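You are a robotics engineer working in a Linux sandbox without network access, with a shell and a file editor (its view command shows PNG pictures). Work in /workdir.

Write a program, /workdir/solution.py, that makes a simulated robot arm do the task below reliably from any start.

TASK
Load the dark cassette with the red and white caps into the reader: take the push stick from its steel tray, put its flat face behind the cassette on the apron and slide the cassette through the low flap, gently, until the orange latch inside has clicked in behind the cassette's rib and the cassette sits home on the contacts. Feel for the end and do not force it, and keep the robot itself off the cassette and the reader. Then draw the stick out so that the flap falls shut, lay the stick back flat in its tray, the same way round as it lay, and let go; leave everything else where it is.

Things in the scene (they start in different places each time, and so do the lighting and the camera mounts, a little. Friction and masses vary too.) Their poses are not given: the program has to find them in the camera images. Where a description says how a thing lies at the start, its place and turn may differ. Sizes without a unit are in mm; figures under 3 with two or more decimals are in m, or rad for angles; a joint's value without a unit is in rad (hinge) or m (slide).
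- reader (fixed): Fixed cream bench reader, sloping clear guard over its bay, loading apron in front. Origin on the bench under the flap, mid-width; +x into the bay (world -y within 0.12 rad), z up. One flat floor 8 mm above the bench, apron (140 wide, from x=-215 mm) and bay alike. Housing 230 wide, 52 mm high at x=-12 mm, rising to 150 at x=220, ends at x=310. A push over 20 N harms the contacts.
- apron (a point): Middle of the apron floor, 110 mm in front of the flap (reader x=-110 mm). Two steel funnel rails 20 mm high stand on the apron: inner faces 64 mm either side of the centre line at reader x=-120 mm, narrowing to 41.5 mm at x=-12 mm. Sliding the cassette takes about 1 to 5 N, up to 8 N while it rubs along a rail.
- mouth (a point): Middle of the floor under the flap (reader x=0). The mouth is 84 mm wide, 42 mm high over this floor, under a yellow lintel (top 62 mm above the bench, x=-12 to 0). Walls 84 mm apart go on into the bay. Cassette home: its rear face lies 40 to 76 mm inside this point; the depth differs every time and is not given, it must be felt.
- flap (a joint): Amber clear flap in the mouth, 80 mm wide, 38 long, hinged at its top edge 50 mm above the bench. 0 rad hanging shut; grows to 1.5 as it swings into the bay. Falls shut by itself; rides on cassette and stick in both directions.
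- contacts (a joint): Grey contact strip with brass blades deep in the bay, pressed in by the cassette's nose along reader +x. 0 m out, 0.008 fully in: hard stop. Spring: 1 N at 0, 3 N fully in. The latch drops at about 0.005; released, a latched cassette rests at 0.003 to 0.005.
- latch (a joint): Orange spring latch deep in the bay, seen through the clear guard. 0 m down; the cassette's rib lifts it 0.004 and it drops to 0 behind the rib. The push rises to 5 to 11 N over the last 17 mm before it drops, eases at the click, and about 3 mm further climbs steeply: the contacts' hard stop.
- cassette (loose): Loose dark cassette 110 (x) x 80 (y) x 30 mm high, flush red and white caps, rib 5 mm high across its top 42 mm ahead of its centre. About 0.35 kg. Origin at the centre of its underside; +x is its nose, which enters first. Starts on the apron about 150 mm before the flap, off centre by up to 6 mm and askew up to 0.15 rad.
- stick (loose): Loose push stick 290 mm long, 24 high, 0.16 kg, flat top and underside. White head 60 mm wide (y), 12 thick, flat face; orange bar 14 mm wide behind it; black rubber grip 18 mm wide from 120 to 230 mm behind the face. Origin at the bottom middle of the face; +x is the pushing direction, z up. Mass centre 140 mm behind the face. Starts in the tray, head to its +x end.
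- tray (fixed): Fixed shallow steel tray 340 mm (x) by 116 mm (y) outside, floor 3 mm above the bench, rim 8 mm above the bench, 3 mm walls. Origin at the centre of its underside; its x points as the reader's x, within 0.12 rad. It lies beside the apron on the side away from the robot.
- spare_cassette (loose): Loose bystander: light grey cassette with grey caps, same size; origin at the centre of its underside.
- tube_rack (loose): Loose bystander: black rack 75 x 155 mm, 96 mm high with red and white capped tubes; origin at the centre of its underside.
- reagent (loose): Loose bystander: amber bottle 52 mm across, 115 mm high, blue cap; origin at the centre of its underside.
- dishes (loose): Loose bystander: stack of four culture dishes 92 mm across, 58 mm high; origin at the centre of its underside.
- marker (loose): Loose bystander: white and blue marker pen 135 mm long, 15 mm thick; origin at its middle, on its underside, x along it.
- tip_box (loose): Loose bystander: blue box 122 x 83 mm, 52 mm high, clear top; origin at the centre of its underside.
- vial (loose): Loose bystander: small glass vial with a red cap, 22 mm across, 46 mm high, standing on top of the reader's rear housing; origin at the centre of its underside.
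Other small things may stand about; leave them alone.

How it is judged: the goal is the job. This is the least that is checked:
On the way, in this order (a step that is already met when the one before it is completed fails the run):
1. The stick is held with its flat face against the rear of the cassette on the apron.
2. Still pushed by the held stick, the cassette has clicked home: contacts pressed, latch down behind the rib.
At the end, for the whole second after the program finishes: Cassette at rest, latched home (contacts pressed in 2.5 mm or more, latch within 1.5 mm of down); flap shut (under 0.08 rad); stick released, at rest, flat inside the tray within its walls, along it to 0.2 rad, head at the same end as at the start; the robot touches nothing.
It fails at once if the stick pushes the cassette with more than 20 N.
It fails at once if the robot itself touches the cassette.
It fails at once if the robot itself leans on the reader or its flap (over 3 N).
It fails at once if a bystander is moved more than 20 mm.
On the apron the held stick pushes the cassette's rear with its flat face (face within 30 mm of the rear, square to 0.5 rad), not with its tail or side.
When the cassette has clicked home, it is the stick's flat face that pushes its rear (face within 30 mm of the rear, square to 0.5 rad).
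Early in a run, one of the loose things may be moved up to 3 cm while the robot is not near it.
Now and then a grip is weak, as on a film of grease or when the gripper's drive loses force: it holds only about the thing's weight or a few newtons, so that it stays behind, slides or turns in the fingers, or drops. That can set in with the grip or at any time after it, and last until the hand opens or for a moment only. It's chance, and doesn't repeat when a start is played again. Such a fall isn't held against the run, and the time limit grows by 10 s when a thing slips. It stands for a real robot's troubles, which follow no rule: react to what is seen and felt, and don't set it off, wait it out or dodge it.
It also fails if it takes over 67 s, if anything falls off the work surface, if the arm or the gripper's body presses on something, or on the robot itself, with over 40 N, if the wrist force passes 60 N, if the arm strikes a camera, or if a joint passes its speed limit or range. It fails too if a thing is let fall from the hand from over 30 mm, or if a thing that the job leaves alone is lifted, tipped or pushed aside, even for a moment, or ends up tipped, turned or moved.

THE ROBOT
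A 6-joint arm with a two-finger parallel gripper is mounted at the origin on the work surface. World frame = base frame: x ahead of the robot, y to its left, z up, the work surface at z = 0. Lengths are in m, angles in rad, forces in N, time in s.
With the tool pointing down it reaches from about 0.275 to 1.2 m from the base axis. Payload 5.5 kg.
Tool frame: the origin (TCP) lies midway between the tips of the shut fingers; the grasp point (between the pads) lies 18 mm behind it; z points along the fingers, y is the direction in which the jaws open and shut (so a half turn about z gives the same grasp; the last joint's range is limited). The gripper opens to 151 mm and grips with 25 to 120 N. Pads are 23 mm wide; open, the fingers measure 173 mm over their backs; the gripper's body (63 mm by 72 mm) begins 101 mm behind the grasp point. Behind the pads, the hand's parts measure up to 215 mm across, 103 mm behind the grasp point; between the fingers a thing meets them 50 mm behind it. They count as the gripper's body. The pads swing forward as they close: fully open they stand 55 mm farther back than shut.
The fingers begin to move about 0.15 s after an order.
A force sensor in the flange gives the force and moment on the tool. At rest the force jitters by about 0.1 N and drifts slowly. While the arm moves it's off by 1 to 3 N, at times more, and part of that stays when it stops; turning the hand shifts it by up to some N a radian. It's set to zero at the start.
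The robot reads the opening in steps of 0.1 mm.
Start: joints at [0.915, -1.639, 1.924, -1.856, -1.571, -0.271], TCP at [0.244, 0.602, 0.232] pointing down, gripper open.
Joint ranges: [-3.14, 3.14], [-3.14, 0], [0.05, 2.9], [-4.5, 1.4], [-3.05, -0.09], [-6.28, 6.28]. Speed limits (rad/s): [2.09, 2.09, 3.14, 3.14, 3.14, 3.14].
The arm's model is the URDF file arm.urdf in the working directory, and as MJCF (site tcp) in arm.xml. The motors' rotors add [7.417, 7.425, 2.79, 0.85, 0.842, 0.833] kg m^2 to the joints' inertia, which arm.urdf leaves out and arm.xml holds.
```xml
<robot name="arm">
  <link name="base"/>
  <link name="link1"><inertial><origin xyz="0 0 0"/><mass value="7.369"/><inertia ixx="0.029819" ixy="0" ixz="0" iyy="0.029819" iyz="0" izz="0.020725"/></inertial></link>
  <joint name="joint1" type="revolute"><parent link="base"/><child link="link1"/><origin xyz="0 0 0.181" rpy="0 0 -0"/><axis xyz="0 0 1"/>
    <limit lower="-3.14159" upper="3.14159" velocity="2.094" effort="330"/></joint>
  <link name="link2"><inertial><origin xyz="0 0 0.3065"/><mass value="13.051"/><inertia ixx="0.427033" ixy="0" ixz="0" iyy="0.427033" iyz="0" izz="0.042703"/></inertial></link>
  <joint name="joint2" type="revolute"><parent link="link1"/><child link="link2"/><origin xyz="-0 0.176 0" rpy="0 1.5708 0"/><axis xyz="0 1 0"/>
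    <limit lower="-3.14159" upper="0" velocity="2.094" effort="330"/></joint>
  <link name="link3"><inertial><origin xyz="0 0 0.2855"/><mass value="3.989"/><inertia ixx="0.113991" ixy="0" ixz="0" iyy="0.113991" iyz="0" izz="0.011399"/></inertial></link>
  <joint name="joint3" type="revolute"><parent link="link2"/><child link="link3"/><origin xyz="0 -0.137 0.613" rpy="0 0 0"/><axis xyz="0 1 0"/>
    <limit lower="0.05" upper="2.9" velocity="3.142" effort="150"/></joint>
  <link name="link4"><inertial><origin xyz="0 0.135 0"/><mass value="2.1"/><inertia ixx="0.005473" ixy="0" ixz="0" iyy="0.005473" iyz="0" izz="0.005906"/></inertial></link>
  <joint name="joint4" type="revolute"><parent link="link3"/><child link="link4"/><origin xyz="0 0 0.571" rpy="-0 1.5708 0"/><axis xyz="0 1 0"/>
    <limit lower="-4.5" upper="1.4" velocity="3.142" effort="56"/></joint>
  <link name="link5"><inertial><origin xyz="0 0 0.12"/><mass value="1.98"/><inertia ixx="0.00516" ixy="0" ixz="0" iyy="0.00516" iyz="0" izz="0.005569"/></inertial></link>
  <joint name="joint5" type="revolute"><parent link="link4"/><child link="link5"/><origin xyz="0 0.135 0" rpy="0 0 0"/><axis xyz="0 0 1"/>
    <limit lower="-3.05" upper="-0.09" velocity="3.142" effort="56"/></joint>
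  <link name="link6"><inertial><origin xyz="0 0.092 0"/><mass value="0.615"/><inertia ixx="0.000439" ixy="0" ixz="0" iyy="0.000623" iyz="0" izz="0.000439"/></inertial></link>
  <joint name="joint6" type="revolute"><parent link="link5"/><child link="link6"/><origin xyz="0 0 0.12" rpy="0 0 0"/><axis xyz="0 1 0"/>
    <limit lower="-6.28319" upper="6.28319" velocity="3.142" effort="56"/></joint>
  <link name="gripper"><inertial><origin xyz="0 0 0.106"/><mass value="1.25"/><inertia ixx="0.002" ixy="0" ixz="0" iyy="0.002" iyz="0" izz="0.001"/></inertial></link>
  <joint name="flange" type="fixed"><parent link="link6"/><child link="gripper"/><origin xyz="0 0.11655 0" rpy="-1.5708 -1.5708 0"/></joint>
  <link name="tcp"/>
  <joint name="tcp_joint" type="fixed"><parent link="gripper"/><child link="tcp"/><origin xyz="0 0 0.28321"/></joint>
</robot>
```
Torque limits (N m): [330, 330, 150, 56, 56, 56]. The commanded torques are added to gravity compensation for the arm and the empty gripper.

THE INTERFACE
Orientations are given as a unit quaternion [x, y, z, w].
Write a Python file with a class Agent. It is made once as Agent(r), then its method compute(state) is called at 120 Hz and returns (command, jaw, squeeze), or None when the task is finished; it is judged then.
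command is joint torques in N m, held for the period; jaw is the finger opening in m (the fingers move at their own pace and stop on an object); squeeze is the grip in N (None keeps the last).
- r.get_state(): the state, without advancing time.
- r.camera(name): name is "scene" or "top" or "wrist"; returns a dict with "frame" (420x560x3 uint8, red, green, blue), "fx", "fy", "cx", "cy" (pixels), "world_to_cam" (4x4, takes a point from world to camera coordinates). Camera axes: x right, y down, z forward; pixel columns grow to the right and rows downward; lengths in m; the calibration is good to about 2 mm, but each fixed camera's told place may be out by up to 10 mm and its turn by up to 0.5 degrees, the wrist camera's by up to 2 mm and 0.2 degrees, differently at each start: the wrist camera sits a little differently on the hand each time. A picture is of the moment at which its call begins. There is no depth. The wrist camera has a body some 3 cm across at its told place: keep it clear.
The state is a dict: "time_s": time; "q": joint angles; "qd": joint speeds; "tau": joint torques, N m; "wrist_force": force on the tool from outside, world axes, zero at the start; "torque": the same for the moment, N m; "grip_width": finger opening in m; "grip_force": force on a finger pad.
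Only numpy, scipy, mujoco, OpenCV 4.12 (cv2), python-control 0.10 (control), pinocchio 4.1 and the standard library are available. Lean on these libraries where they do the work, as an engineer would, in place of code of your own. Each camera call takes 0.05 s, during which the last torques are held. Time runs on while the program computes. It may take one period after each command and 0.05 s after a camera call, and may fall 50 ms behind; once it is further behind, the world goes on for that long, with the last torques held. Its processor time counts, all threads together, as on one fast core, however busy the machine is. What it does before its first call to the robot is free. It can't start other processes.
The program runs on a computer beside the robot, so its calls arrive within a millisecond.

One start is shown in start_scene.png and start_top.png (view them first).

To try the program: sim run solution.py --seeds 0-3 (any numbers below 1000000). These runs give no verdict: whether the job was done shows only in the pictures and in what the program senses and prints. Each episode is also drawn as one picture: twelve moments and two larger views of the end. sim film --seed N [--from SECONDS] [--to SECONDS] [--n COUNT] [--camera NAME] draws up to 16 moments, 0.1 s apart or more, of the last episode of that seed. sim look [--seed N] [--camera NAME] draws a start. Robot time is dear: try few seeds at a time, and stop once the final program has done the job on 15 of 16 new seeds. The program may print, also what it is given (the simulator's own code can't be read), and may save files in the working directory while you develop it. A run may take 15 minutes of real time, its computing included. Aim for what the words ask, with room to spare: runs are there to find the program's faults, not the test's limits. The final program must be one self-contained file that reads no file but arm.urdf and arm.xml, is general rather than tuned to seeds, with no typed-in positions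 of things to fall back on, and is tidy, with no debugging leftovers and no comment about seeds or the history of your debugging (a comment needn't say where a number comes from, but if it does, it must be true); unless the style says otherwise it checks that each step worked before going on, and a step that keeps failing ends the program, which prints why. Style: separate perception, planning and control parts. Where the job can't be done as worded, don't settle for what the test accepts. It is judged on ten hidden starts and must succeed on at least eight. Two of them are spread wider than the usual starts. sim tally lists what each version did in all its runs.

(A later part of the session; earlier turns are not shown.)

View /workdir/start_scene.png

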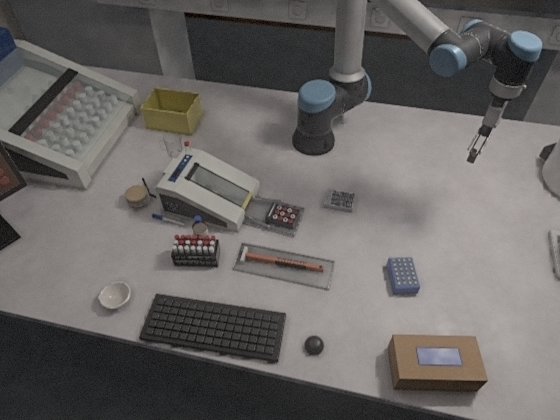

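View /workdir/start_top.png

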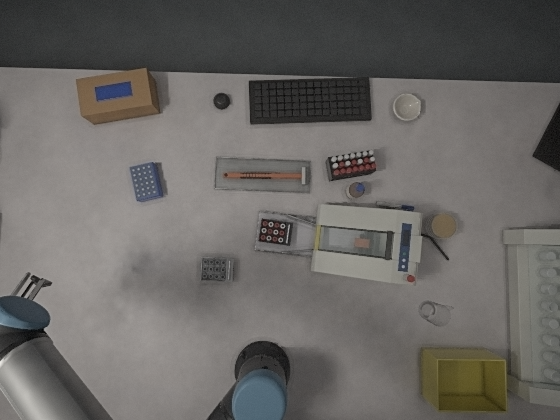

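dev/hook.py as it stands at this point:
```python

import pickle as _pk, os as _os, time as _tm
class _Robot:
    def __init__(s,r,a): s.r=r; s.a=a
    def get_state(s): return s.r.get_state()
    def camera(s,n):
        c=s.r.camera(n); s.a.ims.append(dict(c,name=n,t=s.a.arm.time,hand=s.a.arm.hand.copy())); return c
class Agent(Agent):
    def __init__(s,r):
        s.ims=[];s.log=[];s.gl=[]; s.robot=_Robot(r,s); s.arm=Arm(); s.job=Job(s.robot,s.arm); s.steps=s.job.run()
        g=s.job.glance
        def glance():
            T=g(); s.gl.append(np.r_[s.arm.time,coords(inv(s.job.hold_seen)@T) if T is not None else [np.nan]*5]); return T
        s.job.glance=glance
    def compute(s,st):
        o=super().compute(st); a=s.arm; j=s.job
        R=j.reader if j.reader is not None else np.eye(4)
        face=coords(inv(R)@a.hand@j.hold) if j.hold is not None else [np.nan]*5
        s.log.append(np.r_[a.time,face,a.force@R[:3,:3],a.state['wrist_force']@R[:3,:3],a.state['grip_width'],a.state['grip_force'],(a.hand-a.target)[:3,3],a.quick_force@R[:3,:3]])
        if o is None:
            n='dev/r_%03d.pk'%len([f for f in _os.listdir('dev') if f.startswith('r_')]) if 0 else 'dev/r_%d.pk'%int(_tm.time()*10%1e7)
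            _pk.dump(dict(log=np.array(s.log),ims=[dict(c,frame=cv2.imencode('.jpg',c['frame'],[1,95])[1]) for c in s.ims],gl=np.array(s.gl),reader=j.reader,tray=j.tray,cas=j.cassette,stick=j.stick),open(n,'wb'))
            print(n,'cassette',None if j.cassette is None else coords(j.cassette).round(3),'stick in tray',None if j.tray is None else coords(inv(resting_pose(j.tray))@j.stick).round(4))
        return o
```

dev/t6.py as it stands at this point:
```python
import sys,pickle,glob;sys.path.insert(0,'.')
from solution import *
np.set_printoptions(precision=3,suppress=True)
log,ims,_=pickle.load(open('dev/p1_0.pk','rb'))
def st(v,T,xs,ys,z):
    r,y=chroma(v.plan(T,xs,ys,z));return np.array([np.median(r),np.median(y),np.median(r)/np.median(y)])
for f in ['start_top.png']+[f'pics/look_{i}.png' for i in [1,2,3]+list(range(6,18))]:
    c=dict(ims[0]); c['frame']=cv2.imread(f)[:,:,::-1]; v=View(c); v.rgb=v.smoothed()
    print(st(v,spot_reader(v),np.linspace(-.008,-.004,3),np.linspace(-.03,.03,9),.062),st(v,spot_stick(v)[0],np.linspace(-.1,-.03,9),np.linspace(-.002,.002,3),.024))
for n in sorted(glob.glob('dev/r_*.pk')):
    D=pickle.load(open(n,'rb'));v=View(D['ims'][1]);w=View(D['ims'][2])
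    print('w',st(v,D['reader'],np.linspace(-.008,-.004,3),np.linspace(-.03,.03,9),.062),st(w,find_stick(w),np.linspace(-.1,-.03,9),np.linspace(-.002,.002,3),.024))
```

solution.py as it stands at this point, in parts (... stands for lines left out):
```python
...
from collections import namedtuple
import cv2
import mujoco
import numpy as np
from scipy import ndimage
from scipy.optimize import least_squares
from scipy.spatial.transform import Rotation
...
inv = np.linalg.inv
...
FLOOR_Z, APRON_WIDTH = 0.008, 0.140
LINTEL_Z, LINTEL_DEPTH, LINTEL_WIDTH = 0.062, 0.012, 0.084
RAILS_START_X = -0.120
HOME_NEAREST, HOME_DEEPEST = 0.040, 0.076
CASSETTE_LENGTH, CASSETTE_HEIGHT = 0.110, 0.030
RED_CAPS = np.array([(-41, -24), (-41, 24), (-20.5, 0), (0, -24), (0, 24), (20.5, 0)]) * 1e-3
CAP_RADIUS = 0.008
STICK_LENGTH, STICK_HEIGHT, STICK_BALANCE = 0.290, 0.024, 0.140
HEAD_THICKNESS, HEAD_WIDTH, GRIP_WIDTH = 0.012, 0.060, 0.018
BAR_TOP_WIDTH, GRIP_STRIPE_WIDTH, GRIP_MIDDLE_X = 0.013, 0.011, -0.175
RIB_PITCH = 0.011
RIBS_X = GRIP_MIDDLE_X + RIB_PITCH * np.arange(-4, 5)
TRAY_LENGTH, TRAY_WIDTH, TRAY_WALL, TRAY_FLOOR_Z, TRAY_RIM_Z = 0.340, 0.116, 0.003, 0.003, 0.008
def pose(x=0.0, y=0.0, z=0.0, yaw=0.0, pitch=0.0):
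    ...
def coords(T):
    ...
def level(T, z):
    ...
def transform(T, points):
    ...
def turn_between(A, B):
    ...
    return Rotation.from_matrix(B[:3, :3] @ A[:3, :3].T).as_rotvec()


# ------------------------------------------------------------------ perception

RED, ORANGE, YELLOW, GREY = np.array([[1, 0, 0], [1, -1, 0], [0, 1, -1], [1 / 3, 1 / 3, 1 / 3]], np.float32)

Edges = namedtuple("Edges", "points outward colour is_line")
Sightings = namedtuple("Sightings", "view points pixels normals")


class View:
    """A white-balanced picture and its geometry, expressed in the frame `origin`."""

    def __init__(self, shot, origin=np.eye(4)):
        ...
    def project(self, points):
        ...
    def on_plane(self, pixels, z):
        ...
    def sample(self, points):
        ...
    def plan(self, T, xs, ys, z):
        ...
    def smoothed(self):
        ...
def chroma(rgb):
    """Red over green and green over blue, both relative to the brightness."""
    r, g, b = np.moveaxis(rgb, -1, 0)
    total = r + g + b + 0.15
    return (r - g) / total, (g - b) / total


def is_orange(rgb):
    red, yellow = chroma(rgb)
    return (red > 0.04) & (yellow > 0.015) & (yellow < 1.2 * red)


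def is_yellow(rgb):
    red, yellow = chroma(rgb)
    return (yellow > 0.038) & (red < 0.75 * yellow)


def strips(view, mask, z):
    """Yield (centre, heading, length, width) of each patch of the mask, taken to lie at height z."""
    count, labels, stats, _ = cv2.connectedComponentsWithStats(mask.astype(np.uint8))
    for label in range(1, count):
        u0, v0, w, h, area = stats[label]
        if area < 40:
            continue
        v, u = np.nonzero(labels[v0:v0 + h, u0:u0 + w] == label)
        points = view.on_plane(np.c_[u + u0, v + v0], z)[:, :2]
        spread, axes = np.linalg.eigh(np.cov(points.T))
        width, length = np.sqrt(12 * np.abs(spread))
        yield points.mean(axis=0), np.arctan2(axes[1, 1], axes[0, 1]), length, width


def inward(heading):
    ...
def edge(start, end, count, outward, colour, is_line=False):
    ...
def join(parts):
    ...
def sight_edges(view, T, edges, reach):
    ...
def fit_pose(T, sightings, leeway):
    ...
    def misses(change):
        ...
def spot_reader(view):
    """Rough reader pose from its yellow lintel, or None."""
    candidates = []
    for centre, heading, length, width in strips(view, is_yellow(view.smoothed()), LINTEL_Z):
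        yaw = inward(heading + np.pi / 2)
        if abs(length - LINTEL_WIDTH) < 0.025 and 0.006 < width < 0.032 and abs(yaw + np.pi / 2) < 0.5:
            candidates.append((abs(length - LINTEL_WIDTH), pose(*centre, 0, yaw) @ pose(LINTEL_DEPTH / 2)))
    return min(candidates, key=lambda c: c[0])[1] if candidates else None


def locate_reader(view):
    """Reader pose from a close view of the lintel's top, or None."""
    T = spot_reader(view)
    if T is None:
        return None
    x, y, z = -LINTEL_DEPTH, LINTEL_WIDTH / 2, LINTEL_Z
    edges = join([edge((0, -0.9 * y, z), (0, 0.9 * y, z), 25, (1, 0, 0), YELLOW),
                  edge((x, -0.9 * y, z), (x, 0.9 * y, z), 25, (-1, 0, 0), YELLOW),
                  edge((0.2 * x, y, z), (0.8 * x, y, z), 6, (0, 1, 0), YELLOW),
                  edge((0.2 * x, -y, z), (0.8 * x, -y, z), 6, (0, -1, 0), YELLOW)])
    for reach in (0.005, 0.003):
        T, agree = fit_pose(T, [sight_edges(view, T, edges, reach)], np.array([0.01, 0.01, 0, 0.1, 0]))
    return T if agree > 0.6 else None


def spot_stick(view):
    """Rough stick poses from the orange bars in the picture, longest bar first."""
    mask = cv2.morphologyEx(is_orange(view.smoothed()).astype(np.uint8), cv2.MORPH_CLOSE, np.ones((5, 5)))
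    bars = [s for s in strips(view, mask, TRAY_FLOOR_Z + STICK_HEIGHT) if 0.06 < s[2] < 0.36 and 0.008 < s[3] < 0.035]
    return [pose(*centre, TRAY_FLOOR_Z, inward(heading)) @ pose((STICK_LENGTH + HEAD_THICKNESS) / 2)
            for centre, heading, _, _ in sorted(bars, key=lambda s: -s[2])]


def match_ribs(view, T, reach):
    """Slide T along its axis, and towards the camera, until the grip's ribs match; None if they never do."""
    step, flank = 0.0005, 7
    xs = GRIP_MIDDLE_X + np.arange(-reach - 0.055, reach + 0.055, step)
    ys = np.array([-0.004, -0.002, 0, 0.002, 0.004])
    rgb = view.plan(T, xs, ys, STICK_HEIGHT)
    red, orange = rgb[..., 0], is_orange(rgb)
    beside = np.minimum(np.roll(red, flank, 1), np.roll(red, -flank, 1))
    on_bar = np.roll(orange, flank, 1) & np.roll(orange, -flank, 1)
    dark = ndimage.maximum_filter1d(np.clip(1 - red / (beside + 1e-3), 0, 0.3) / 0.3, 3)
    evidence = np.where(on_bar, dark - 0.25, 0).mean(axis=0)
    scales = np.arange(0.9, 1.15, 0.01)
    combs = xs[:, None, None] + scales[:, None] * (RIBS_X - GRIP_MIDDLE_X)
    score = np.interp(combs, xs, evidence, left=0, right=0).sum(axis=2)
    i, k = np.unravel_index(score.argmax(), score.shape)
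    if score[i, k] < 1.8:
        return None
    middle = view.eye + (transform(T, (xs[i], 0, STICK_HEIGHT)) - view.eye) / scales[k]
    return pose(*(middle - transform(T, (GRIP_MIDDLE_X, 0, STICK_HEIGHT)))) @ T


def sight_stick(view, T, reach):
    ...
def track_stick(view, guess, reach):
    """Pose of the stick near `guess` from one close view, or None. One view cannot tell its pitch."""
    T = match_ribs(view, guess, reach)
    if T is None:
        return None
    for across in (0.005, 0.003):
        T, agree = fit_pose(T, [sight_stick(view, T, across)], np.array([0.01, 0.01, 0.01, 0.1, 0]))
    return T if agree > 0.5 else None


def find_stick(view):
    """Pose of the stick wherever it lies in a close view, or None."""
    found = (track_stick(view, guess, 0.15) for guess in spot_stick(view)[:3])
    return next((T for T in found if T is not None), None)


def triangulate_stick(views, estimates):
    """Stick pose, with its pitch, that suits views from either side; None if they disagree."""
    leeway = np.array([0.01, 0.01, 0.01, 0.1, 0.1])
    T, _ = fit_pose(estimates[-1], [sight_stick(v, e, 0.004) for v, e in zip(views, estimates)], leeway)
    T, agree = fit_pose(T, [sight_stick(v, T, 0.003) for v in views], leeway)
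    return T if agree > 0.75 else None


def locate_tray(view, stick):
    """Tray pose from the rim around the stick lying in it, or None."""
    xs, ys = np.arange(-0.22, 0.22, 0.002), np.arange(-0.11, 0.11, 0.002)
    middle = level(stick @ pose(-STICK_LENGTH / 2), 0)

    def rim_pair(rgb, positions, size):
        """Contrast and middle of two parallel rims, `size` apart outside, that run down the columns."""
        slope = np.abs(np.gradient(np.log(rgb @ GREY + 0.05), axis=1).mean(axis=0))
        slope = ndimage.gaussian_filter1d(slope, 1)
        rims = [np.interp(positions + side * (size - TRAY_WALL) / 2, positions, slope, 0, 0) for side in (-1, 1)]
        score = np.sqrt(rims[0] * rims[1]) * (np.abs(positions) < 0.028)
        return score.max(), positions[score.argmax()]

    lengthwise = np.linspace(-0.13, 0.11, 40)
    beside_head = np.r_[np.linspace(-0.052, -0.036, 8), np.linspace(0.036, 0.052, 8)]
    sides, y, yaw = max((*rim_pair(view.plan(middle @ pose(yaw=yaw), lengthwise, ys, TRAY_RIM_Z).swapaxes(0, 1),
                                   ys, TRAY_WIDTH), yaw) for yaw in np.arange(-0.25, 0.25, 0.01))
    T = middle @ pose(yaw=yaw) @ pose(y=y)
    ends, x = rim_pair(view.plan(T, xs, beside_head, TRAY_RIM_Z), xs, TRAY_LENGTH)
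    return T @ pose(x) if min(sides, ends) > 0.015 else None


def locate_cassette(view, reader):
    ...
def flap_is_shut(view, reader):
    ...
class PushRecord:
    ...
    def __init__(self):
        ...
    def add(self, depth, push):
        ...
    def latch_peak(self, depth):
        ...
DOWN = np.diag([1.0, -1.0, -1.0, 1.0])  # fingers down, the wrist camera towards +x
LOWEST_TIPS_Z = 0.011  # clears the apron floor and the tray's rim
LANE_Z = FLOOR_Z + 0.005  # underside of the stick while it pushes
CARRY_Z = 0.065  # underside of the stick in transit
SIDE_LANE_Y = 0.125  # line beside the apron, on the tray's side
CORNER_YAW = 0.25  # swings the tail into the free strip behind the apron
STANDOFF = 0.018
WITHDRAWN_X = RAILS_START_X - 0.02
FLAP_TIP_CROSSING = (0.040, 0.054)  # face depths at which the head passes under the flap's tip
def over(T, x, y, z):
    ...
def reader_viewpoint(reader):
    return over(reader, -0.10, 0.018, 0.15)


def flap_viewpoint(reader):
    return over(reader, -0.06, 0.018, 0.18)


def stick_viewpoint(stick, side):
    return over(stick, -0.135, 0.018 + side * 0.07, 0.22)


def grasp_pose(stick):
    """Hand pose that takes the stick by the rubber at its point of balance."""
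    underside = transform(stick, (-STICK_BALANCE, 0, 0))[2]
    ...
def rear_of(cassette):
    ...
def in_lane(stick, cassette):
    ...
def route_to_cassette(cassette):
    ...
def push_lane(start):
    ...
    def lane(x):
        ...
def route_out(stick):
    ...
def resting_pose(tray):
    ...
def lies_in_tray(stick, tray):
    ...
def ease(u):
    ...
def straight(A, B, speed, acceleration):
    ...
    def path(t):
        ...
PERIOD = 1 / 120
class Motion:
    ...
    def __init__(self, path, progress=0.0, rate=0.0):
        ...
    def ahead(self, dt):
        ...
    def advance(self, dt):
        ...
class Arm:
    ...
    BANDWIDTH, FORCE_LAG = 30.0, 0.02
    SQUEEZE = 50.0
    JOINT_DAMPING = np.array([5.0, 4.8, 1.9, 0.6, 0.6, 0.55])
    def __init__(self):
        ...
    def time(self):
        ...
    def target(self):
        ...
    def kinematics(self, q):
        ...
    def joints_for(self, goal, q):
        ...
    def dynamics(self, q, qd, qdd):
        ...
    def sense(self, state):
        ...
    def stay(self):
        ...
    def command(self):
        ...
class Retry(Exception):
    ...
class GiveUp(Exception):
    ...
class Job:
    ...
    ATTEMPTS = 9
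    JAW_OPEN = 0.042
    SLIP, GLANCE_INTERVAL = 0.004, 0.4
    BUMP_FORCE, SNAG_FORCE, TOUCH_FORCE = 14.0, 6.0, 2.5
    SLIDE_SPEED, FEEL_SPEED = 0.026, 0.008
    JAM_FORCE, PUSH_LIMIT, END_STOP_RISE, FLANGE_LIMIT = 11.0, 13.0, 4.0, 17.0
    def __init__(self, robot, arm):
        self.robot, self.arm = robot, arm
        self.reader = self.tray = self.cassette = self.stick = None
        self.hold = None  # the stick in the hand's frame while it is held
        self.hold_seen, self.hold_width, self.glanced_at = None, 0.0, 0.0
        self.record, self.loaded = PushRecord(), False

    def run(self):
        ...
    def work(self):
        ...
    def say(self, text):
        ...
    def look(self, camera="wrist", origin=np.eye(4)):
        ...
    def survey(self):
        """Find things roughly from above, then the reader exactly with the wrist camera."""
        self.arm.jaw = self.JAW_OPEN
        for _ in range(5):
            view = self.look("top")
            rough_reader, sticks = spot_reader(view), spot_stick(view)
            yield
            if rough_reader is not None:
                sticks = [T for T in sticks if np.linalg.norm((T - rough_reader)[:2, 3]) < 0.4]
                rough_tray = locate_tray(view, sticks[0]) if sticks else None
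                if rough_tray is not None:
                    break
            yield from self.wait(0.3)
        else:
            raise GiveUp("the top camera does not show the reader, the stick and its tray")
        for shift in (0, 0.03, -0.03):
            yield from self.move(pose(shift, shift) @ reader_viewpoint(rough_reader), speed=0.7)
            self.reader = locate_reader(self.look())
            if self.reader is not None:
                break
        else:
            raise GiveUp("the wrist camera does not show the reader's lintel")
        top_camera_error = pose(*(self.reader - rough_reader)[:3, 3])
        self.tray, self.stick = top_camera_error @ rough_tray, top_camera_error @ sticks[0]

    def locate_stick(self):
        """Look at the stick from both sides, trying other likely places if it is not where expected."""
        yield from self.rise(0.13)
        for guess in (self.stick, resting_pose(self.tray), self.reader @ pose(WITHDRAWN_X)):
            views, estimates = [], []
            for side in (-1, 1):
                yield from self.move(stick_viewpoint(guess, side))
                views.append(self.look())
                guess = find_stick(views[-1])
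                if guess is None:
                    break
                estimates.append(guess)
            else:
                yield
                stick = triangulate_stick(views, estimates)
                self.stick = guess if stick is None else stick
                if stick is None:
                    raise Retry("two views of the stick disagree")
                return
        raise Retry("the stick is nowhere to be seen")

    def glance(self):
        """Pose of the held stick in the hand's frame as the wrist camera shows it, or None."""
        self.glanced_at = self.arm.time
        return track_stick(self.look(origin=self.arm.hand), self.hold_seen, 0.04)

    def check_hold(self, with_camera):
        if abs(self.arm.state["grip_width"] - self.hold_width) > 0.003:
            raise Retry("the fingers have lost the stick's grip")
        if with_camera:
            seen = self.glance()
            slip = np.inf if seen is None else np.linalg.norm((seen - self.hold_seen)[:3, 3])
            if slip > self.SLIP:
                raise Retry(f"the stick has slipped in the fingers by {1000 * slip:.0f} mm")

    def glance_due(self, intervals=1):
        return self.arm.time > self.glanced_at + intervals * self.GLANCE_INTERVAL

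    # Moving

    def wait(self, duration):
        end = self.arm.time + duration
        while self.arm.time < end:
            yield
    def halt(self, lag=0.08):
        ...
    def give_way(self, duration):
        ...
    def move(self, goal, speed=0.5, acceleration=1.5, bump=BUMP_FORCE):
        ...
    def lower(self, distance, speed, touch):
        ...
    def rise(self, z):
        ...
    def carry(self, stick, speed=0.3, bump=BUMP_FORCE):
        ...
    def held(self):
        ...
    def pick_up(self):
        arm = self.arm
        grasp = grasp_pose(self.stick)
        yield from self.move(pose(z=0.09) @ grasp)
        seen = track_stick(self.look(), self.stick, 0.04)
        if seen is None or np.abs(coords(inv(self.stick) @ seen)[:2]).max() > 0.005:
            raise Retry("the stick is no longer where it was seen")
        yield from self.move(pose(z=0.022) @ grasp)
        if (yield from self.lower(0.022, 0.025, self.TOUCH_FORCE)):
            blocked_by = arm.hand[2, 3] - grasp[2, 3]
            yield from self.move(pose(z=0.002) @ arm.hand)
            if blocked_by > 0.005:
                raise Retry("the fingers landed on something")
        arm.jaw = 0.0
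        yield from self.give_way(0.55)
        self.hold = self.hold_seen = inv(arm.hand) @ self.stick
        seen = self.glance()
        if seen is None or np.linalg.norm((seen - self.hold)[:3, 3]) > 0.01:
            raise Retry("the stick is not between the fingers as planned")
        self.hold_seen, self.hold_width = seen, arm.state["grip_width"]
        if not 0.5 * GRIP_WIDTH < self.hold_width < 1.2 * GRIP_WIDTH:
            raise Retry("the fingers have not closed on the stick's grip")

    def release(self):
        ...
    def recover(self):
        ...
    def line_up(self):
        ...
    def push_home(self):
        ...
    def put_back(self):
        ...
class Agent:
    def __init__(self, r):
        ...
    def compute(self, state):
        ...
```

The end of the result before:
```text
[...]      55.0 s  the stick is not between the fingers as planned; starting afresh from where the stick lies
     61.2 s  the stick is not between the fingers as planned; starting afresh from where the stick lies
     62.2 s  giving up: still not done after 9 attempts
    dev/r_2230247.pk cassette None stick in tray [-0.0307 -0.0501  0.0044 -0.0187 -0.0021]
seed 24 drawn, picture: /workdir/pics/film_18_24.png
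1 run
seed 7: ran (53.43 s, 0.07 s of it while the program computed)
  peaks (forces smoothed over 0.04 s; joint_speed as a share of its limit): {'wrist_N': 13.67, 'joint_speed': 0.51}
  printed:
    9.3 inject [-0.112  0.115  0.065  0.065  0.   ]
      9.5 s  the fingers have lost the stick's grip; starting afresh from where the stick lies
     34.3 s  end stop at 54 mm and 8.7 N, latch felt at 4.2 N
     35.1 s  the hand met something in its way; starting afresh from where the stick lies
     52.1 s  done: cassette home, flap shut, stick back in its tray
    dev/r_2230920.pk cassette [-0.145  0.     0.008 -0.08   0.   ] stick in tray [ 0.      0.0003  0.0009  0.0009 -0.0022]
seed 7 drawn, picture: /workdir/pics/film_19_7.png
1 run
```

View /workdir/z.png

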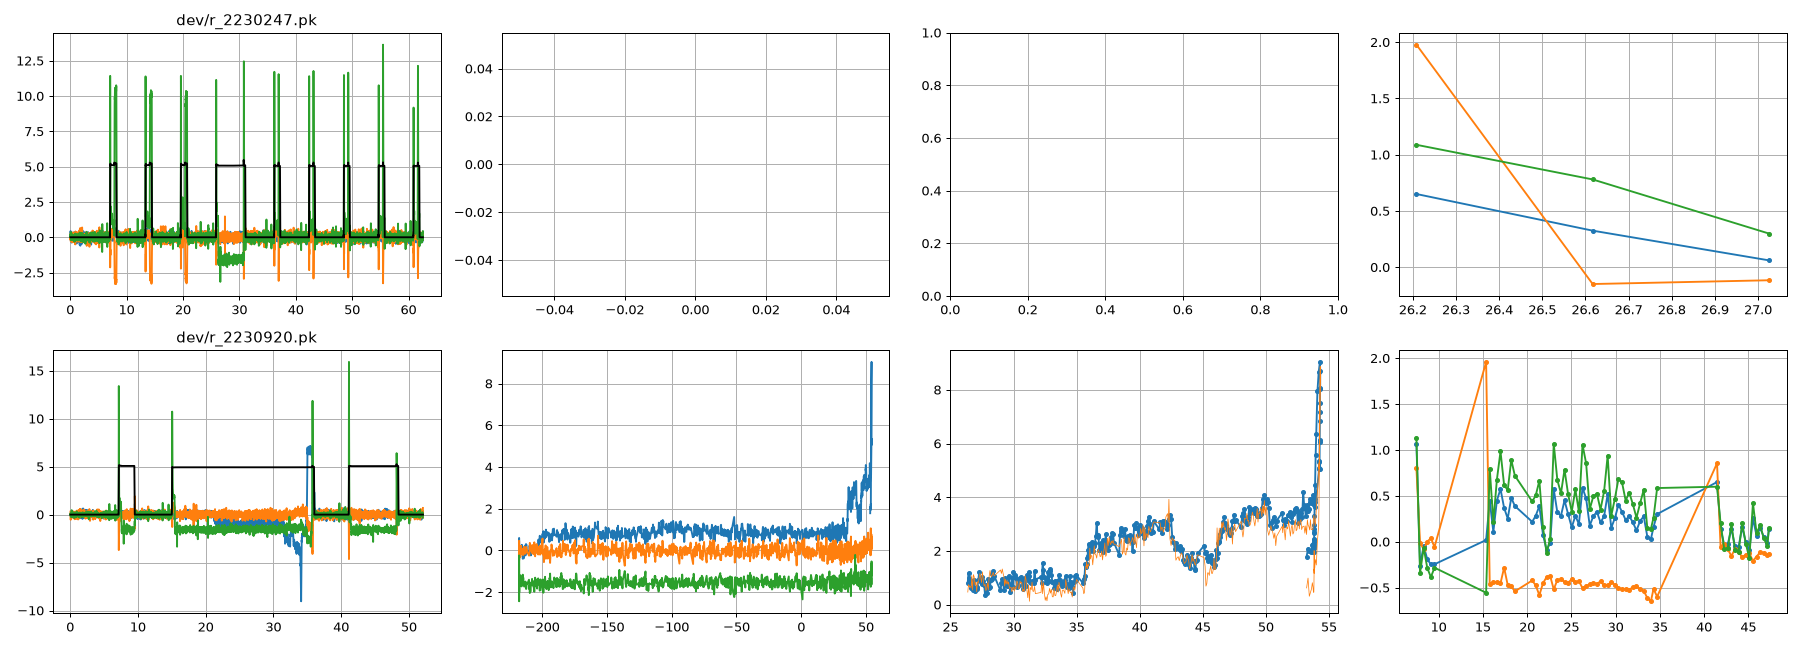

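```bash
cd /workdir; cat > dev/t7.py <<'E'
import sys,pickle,glob,cv2,numpy as np
import matplotlib.pyplot as plt
src=open('solution.py').read().replace("    if score[i, k] < 1.8","    print('score',score[i,k],scales[k],xs[i])\n    if score[i, k] < 1.8").replace("    return T if agree","    print('agree',agree)\n    return T if agree")
exec(src)
H=inv(pose(-.14,0,.0085)@DOWN)
D=pickle.load(open('dev/r_2230247.pk','rb')); I=[dict(c,frame=cv2.imdecode(c['frame'],1)) for c in D['ims']]
f,a=plt.subplots(3,3,figsize=(18,13))
for k,t in enumerate([7.3,26.2,27.35]):
    c=min(I,key=lambda c:abs(c['t']-t)); v=View(c,c['hand']); print(v.eye); track_stick(v,H,.04)
    a[0,k].imshow(c['frame']); xs=np.arange(-.24,-.1,.0003);ys=np.arange(-.02,.02,.0003); p=v.plan(H,xs,ys,.024)
    a[1,k].imshow((p/1.5).clip(0,1),extent=(-240,-100,-20,20),origin='lower');a[2,k].imshow(is_orange(p),extent=(-240,-100,-20,20),origin='lower')
plt.tight_layout();plt.savefig('z.png',dpi=90)
E
python3 dev/t7.py
```

View /workdir/z.png

```text
[ 0.09533124  0.01766971 -0.22296446]
score 1.4775695142150127 0.9700000000000001 -0.1744999999999999
[ 0.09532851  0.01766999 -0.22296517]
score 2.0901333987712474 1.0 -0.1744999999999999
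agree 0.8787878787878788
[ 0.09532643  0.01767064 -0.22296617]
score 1.4771526937186903 0.9800000000000001 -0.1744999999999999
```

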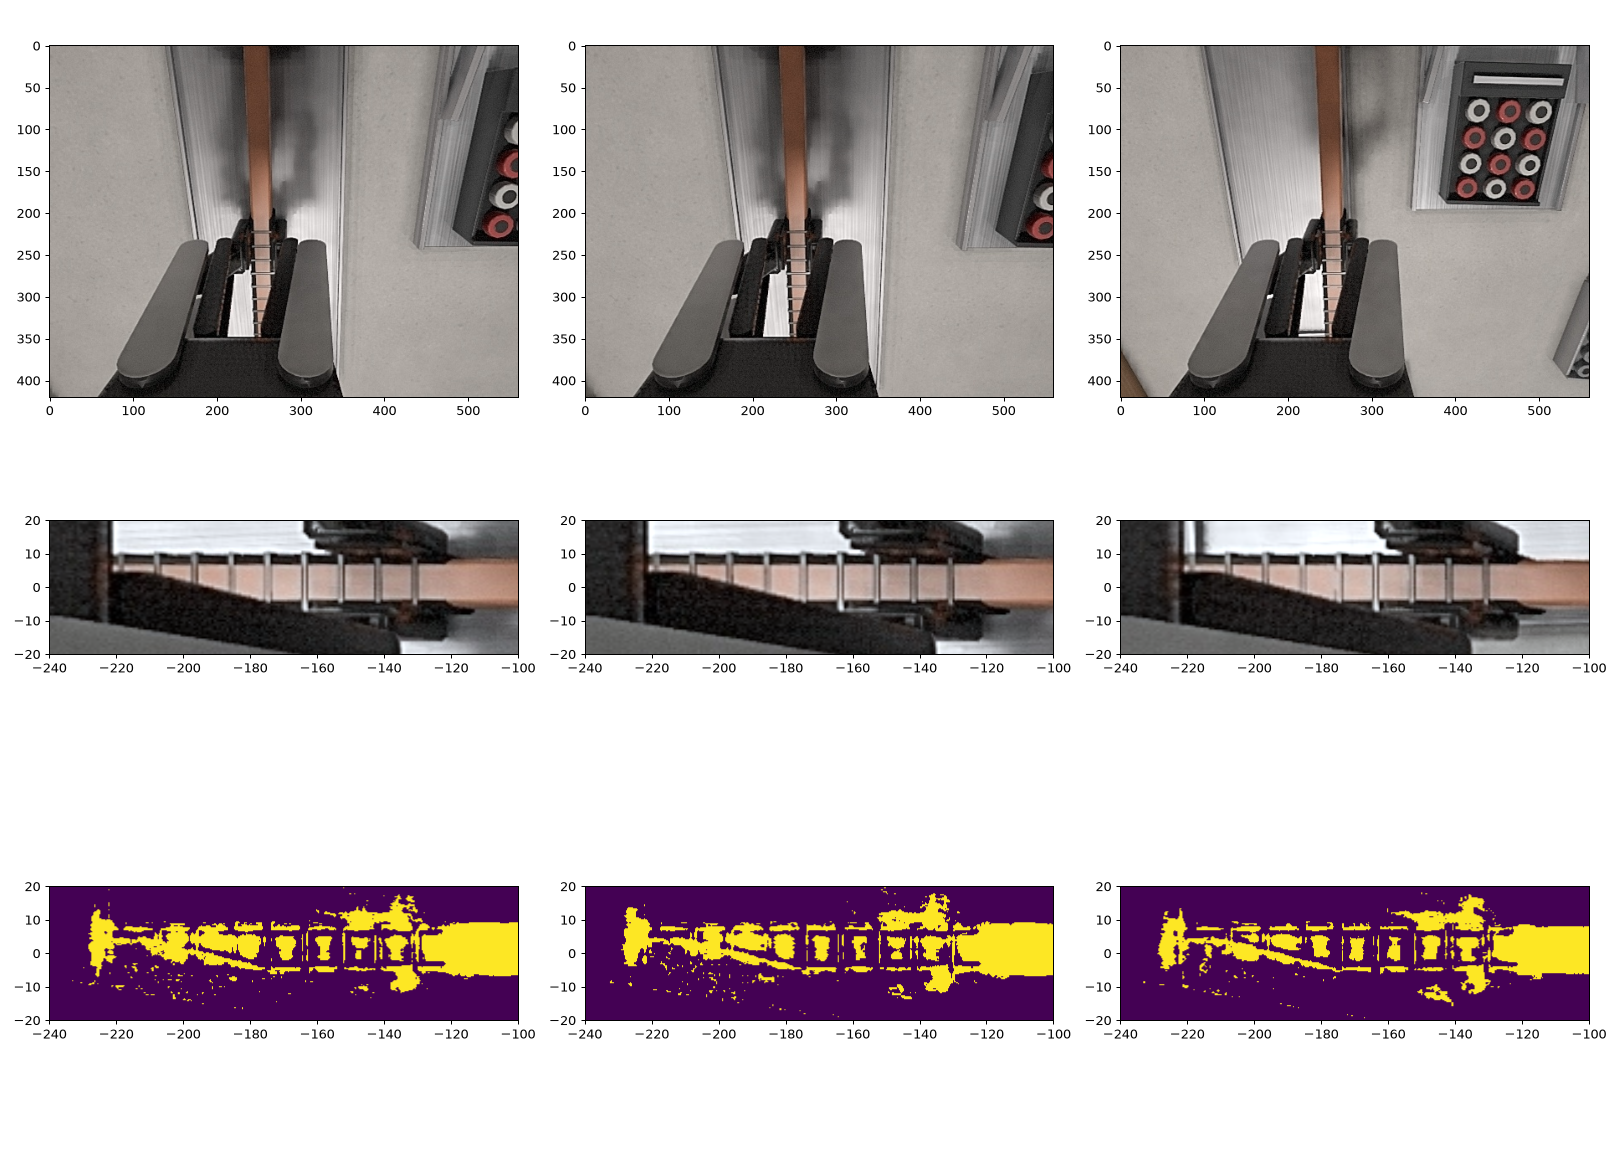

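```bash
cd /workdir; python3 - <<'E'
s=open('solution.py').read()
def rep(a,b):
    global s
    assert s.count(a)==1,a
    s=s.replace(a,b)
def between(a,b,new):
    global s
    i=s.index(a); j=s.index(b,i); s=s[:i]+new+s[j:]
between("def is_orange","def strips",'''def is_orange(rgb, vividness):
    red, yellow = chroma(rgb)
    return (red > vividness) & (yellow > 0.18 * red) & (yellow < 1.2 * red)


def is_yellow(rgb, vividness):
    red, yellow = chroma(rgb)
    return (yellow > vividness) & (red < 0.75 * yellow)


''')
rep('''Edges = namedtuple("Edges"''','''VIVIDNESS = (0.04, 0.025)  # colour thresholds: the usual one, then one for surfaces paled by glare

Edges = namedtuple("Edges"''')
between("    candidates = []\n    for centre","def locate_reader",'''    rgb = view.smoothed()
    for vividness in VIVIDNESS:
        for centre, heading, length, width in strips(view, is_yellow(rgb, vividness), LINTEL_Z):
            yaw = inward(heading + np.pi / 2)
            if abs(length - LINTEL_WIDTH) < 0.02 and 0.008 < width < 0.032 and abs(yaw + np.pi / 2) < 0.5:
                return pose(*centre, 0, yaw) @ pose(LINTEL_DEPTH / 2)
    return None


''')
between("def spot_stick","def match_ribs",'''def spot_stick(view, shortest):
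    """Yield rough stick poses from the orange bars in the picture, the most vivid and longest first."""
    rgb = view.smoothed()
    for vividness in VIVIDNESS:
        mask = cv2.morphologyEx(is_orange(rgb, vividness).astype(np.uint8), cv2.MORPH_CLOSE, np.ones((5, 5)))
        bars = sorted(strips(view, mask, TRAY_FLOOR_Z + STICK_HEIGHT), key=lambda bar: -bar[2])
        for centre, heading, length, width in bars:
            if shortest < length < 1.2 * STICK_LENGTH and 0.008 < width < 0.04:
                yield pose(*centre, TRAY_FLOOR_Z, inward(heading)) @ pose((STICK_LENGTH + HEAD_THICKNESS) / 2)


''')
rep("    red, orange = rgb[..., 0], is_orange(rgb)\n","    red = rgb[..., 0]\n    bar = (chroma(rgb)[0] > 0.008) & (red > 0.25)\n")
rep("np.roll(orange, flank, 1) & np.roll(orange, -flank, 1)","np.roll(bar, flank, 1) & np.roll(bar, -flank, 1)")
rep("0, 0.3) / 0.3, 3)","0, 0.25) / 0.25, 3)")
rep("for guess in spot_stick(view)[:3])","for guess in spot_stick(view, shortest=0.06))")
rep('''def locate_tray(view''','''def grip_pattern(view, T):
    """The fine light and dark pattern along the grip, of unit length: equal patterns have a product of 1."""
    strip = view.plan(T, np.arange(RIBS_X[2], RIBS_X[-1] + 0.02, 0.0005), np.linspace(0, 0.004, 5), STICK_HEIGHT)
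    profile = strip[..., 0].mean(axis=0)
    detail = ndimage.gaussian_filter1d(profile, 1.5) - ndimage.gaussian_filter1d(profile, 6)
    return detail / (np.linalg.norm(detail) + 1e-9)


def locate_tray(view''')
rep('''def stick_viewpoint(stick, side):
    return over(stick, -0.135, 0.018 + side * 0.07, 0.22)''','''def stick_viewpoint(stick, sideways):
    return over(stick, -0.135, sideways, 0.22)''')
between("        for _ in range(5):\n            view = self.look(\"top\")","        for shift in",'''        for camera in ("top", "scene", "top", "scene"):
            view = self.look(camera)
            rough_reader, rough_stick = spot_reader(view), next(spot_stick(view, shortest=0.22), None)
            yield
            if rough_reader is not None and rough_stick is not None:
                rough_tray = locate_tray(view, rough_stick)
                if rough_tray is not None:
                    break
            yield from self.wait(0.2)
        else:
            raise GiveUp("the fixed cameras do not show the reader, the stick and its tray")
''')
rep("for shift in (0, 0.03, -0.03):","for shift in (0, 0.06, 0.12):")
rep("pose(shift, shift) @ reader_viewpoint","pose(shift) @ reader_viewpoint")
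rep('''        top_camera_error = pose(*(self.reader - rough_reader)[:3, 3])
        self.tray, self.stick = top_camera_error @ rough_tray, top_camera_error @ sticks[0]''','''        correction = pose(*(self.reader - rough_reader)[:3, 3])  # the fixed camera's error
        self.tray, self.stick = correction @ rough_tray, correction @ rough_stick''')
between("    def locate_stick(self):","    def glance_due",'''    def locate_stick(self):
        """Look at the stick from two sides; failing that, from other angles and in other likely places."""
        yield from self.rise(0.13)
        for guess, viewpoints in ((self.stick, (-0.05, 0.09)), (self.stick, (0.16, 0.02)),
                                  (resting_pose(self.tray), (-0.09, 0.05)),
                                  (self.reader @ pose(WITHDRAWN_X), (0.11, -0.02))):
            views, estimates = [], []
            for sideways in viewpoints:
                yield from self.move(stick_viewpoint(guess, sideways))
                views.append(self.look())
                guess = find_stick(views[-1])
                if guess is None:
                    break
                estimates.append(guess)
            else:
                yield
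                stick = triangulate_stick(views, estimates)
                if stick is not None:
                    self.stick = stick
                    return
        raise Retry("the stick could not be located")

    def glance(self):
        """The held stick's pose in the hand's frame, or None, and the pattern where its grip should be."""
        self.glanced_at = self.arm.time
        view = self.look(origin=self.arm.hand)
        return track_stick(view, self.hold_seen, 0.04), grip_pattern(view, self.hold)

    def check_hold(self, with_camera):
        if abs(self.arm.state["grip_width"] - self.hold_width) > 0.003:
            raise Retry("the fingers have lost the stick's grip")
        if not with_camera:
            return
        seen, pattern = self.glance()
        unchanged = pattern @ self.hold_pattern > 0.9
        if not unchanged and (seen is None or np.linalg.norm((seen - self.hold_seen)[:3, 3]) > self.SLIP):
            raise Retry("the stick has slipped in the fingers")

''')
rep("self.hold_seen, self.hold_width, self.glanced_at = None, 0.0, 0.0","self.hold_seen = self.hold_pattern = self.hold_width = None  # how it looked and felt when taken\n        self.glanced_at = 0.0")
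rep('''        seen = track_stick(self.look(), self.stick, 0.04)
        if seen is None or np.abs''','''        seen = find_stick(self.look())
        if seen is not None and np.abs''')
between("        seen = self.glance()\n        if seen is None or np.linalg.norm((seen - self.hold)","        if not 0.5 * GRIP_WIDTH",'''        self.hold_width = arm.state["grip_width"]
        seen, self.hold_pattern = self.glance()
        if seen is not None:
            if np.linalg.norm((seen - self.hold)[:3, 3]) > 0.01:
                raise Retry("the stick is not between the fingers as planned")
            self.hold_seen = seen
''')
open('solution.py','w').write(s)
h=open('dev/hook.py').read()
h=h.replace("T=g(); s.gl","o=g(); T=o[0]; s.gl").replace("[np.nan]*5]); return T","[np.nan]*5]); return o")
open('dev/hook.py','w').write(h)
E
cat > dev/t8.py <<'E'
import sys,pickle,glob,cv2,numpy as np,time
src=open('solution.py').read().replace("    if score[i, k] < 1.8","    SC.append(score[i,k])\n    if score[i, k] < 1.8").replace("    return T if agree","    AG.append(agree)\n    return T if agree")
SC=[];AG=[];exec(src);np.set_printoptions(precision=3,suppress=True,linewidth=200)
log,ims,_=pickle.load(open('dev/p1_0.pk','rb'))
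def rough(c):
    v=View(c);r=spot_reader(v);s=next(spot_stick(v,.22),None);t=locate_tray(v,s) if s is not None else None
    return [None if x is None else coords(x)[[0,1,3]] for x in (r,s,t)]
if len(sys.argv)<2:
  for f in ['start_top.png']+[f'pics/look_{i}.png' for i in [1,2,3]+list(range(6,18))]: print(rough(dict(ims[0],frame=cv2.imread(f)[:,:,::-1])))
  print('scene',rough(ims[1]),rough(dict(ims[1],frame=cv2.imread('start_scene.png')[:,:,::-1])))
H=inv(pose(-.14,0,.0085)@DOWN)
for n in sorted(glob.glob('dev/r_*.pk'))[-int((sys.argv+[99])[1]):]:
    D=pickle.load(open(n,'rb')); I=[dict(c,frame=cv2.imdecode(c['frame'],1)) for c in D['ims']]
    SC.clear();AG.clear();locate_reader(View(I[1]));V=[View(I[2]),View(I[3])];S=triangulate_stick(V,[find_stick(v) for v in V]);h=find_stick(View(I[4]));print(n,np.round(SC,1),np.round(AG,2),coords(S)[2:]*[1e3,1,1],coords(inv(S)@h)[:3]*1e3);SC.clear();AG.clear()
    E=[];P=[];Q=[]
    for c in I:
        if np.abs(D['gl'][:,0]-c['t']-.05).min()<.02:
            v=View(c,c['hand']);T=track_stick(v,H,.04);E.append(coords(inv(H)@T)[:3]*1e3 if T is not None else [np.nan]*3);P.append(grip_pattern(v,H));Q.append([grip_pattern(v,H@pose(d))@P[-1] for d in(.001,.003,.011)])
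    E=np.array(E);print('  held',len(SC),round(min(SC),1),round(min(AG),2),E.min(0),E.max(0),'ncc',np.percentile(np.array(P)@P[0],[0,10,50]),np.max(Q,0))
E
python3 dev/t8.py
```

```text
[array([ 0.449, -0.161, -1.709]), array([ 0.671, -0.12 , -1.603]), array([ 0.678,  0.031, -1.623])]
[array([ 0.424,  0.011, -1.476]), array([ 0.61 ,  0.126, -1.498]), array([ 0.599,  0.26 , -1.478])]
[array([ 0.408, -0.124, -1.705]), array([ 0.62 , -0.087, -1.708]), array([ 0.636,  0.075, -1.678])]
[array([ 0.452, -0.112, -1.605]), array([ 0.668, -0.039, -1.503]), array([ 0.653,  0.101, -1.493])]
[array([ 0.409, -0.085, -1.689]), array([ 0.618, -0.049, -1.725]), array([ 0.636,  0.107, -1.745])]
[array([ 0.442,  0.09 , -1.616]), array([ 0.665,  0.163, -1.592]), array([ 0.662,  0.304, -1.532])]
[array([ 0.432,  0.067, -1.629]), array([ 0.648,  0.175, -1.575]), array([ 0.653,  0.31 , -1.565])]
[array([ 0.438, -0.095, -1.677]), array([ 0.644, -0.039, -1.628]), array([ 0.652,  0.116, -1.688])]
[array([ 0.455,  0.057, -1.542]), array([ 0.645,  0.164, -1.564]), array([ 0.64 ,  0.303, -1.564])]
[array([ 0.476, -0.035, -1.491]), array([ 0.681,  0.086, -1.41 ]), array([ 0.658,  0.227, -1.42 ])]
[array([ 0.457, -0.052, -1.71 ]), array([ 0.687, -0.002, -1.556]), array([ 0.686,  0.137, -1.606])]
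[array([ 0.41 , -0.149, -1.698]), array([ 0.616, -0.113, -1.622]), array([ 0.625,  0.031, -1.622])]
[array([ 0.428,  0.07 , -1.663]), array([ 0.635,  0.151, -1.72 ]), array([ 0.647,  0.297, -1.69 ])]
[array([ 0.443, -0.077, -1.655]), array([ 0.632,  0.004, -1.659]), array([ 0.655,  0.149, -1.659])]
[array([ 0.5  , -0.06 , -1.521]), array([ 0.713,  0.012, -1.48 ]), array([ 0.697,  0.157, -1.52 ])]
[array([ 0.483, -0.075, -1.737]), array([ 0.702, -0.035, -1.576]), array([ 0.718,  0.103, -1.616])]
scene [array([ 0.445,  0.001, -1.435]), array([ 0.636,  0.105, -1.495]), array([ 0.615,  0.247, -1.465])] [array([ 0.487, -0.14 , -1.645]), array([ 0.696, -0.109, -1.551]), array([ 0.696,  0.048, -1.581])]
dev/r_2228642.pk [6.8 6.8 6.8] [1.   0.95 1.   0.97 1.  ] [ 3.974 -1.532  0.   ] [ 0.5   -0.064  0.475]
  held 60 5.2 0.88 [ 0.128 -0.268  0.238] [0.884 0.246 1.476] ncc [0.953 0.965 0.988] [ 0.651 -0.299  0.816]
dev/r_2228658.pk [6.4 6.8 6.8] [0.98 0.92 1.   0.95 0.99] [ 2.523 -1.417 -0.002] [-0.604  0.248 -0.903]
  held 62 5.2 0.89 [-0.858 -0.086 -1.507] [ 0.075  0.313 -0.064] ncc [0.951 0.979 0.986] [ 0.643 -0.249  0.89 ]
dev/r_2228773.pk [6.  6.8 6.8] [0.98 0.97 0.99 0.98 0.99] [ 4.931 -1.636 -0.008] [-0.082  0.77  -1.244]
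  held 64 4.8 0.86 [ 0.053 -0.337  0.767] [0.565 0.195 1.602] ncc [0.932 0.946 0.969] [ 0.645 -0.261  0.887]
dev/r_2228854.pk [6.7 6.8 6.8] [0.9  0.92 1.   0.97 1.  ] [ 5.908 -1.666 -0.005] [ 0.358  0.359 -0.449]
  held 65 5.4 0.88 [ 0.16  -0.292  1.217] [0.695 0.046 2.379] ncc [0.899 0.908 0.943] [ 0.664 -0.289  0.843]
dev/r_2230247.pk [6.3 6.8 6.2] [1.   1.   1.   1.   0.99] [ 2.327 -1.576 -0.002] [-1.73   0.644 -4.524]
  held 12 3.3 0.86 [-0.1    1.568 -0.847] [1.584 2.091 4.266] ncc [0.101 0.104 0.983] [ 0.708 -0.274  0.882]
dev/r_2230920.pk [4.9 6.8 6.8] [1.   0.99 1.   0.99 1.  ] [ 5.109 -1.571 -0.009] [ 0.13   0.157 -1.096]
  held 67 4.8 0.88 [-0.161  0.641 -1.3  ] [1.027 1.551 4.013] ncc [0.242 0.276 0.844] [ 0.675 -0.263  0.885]
```

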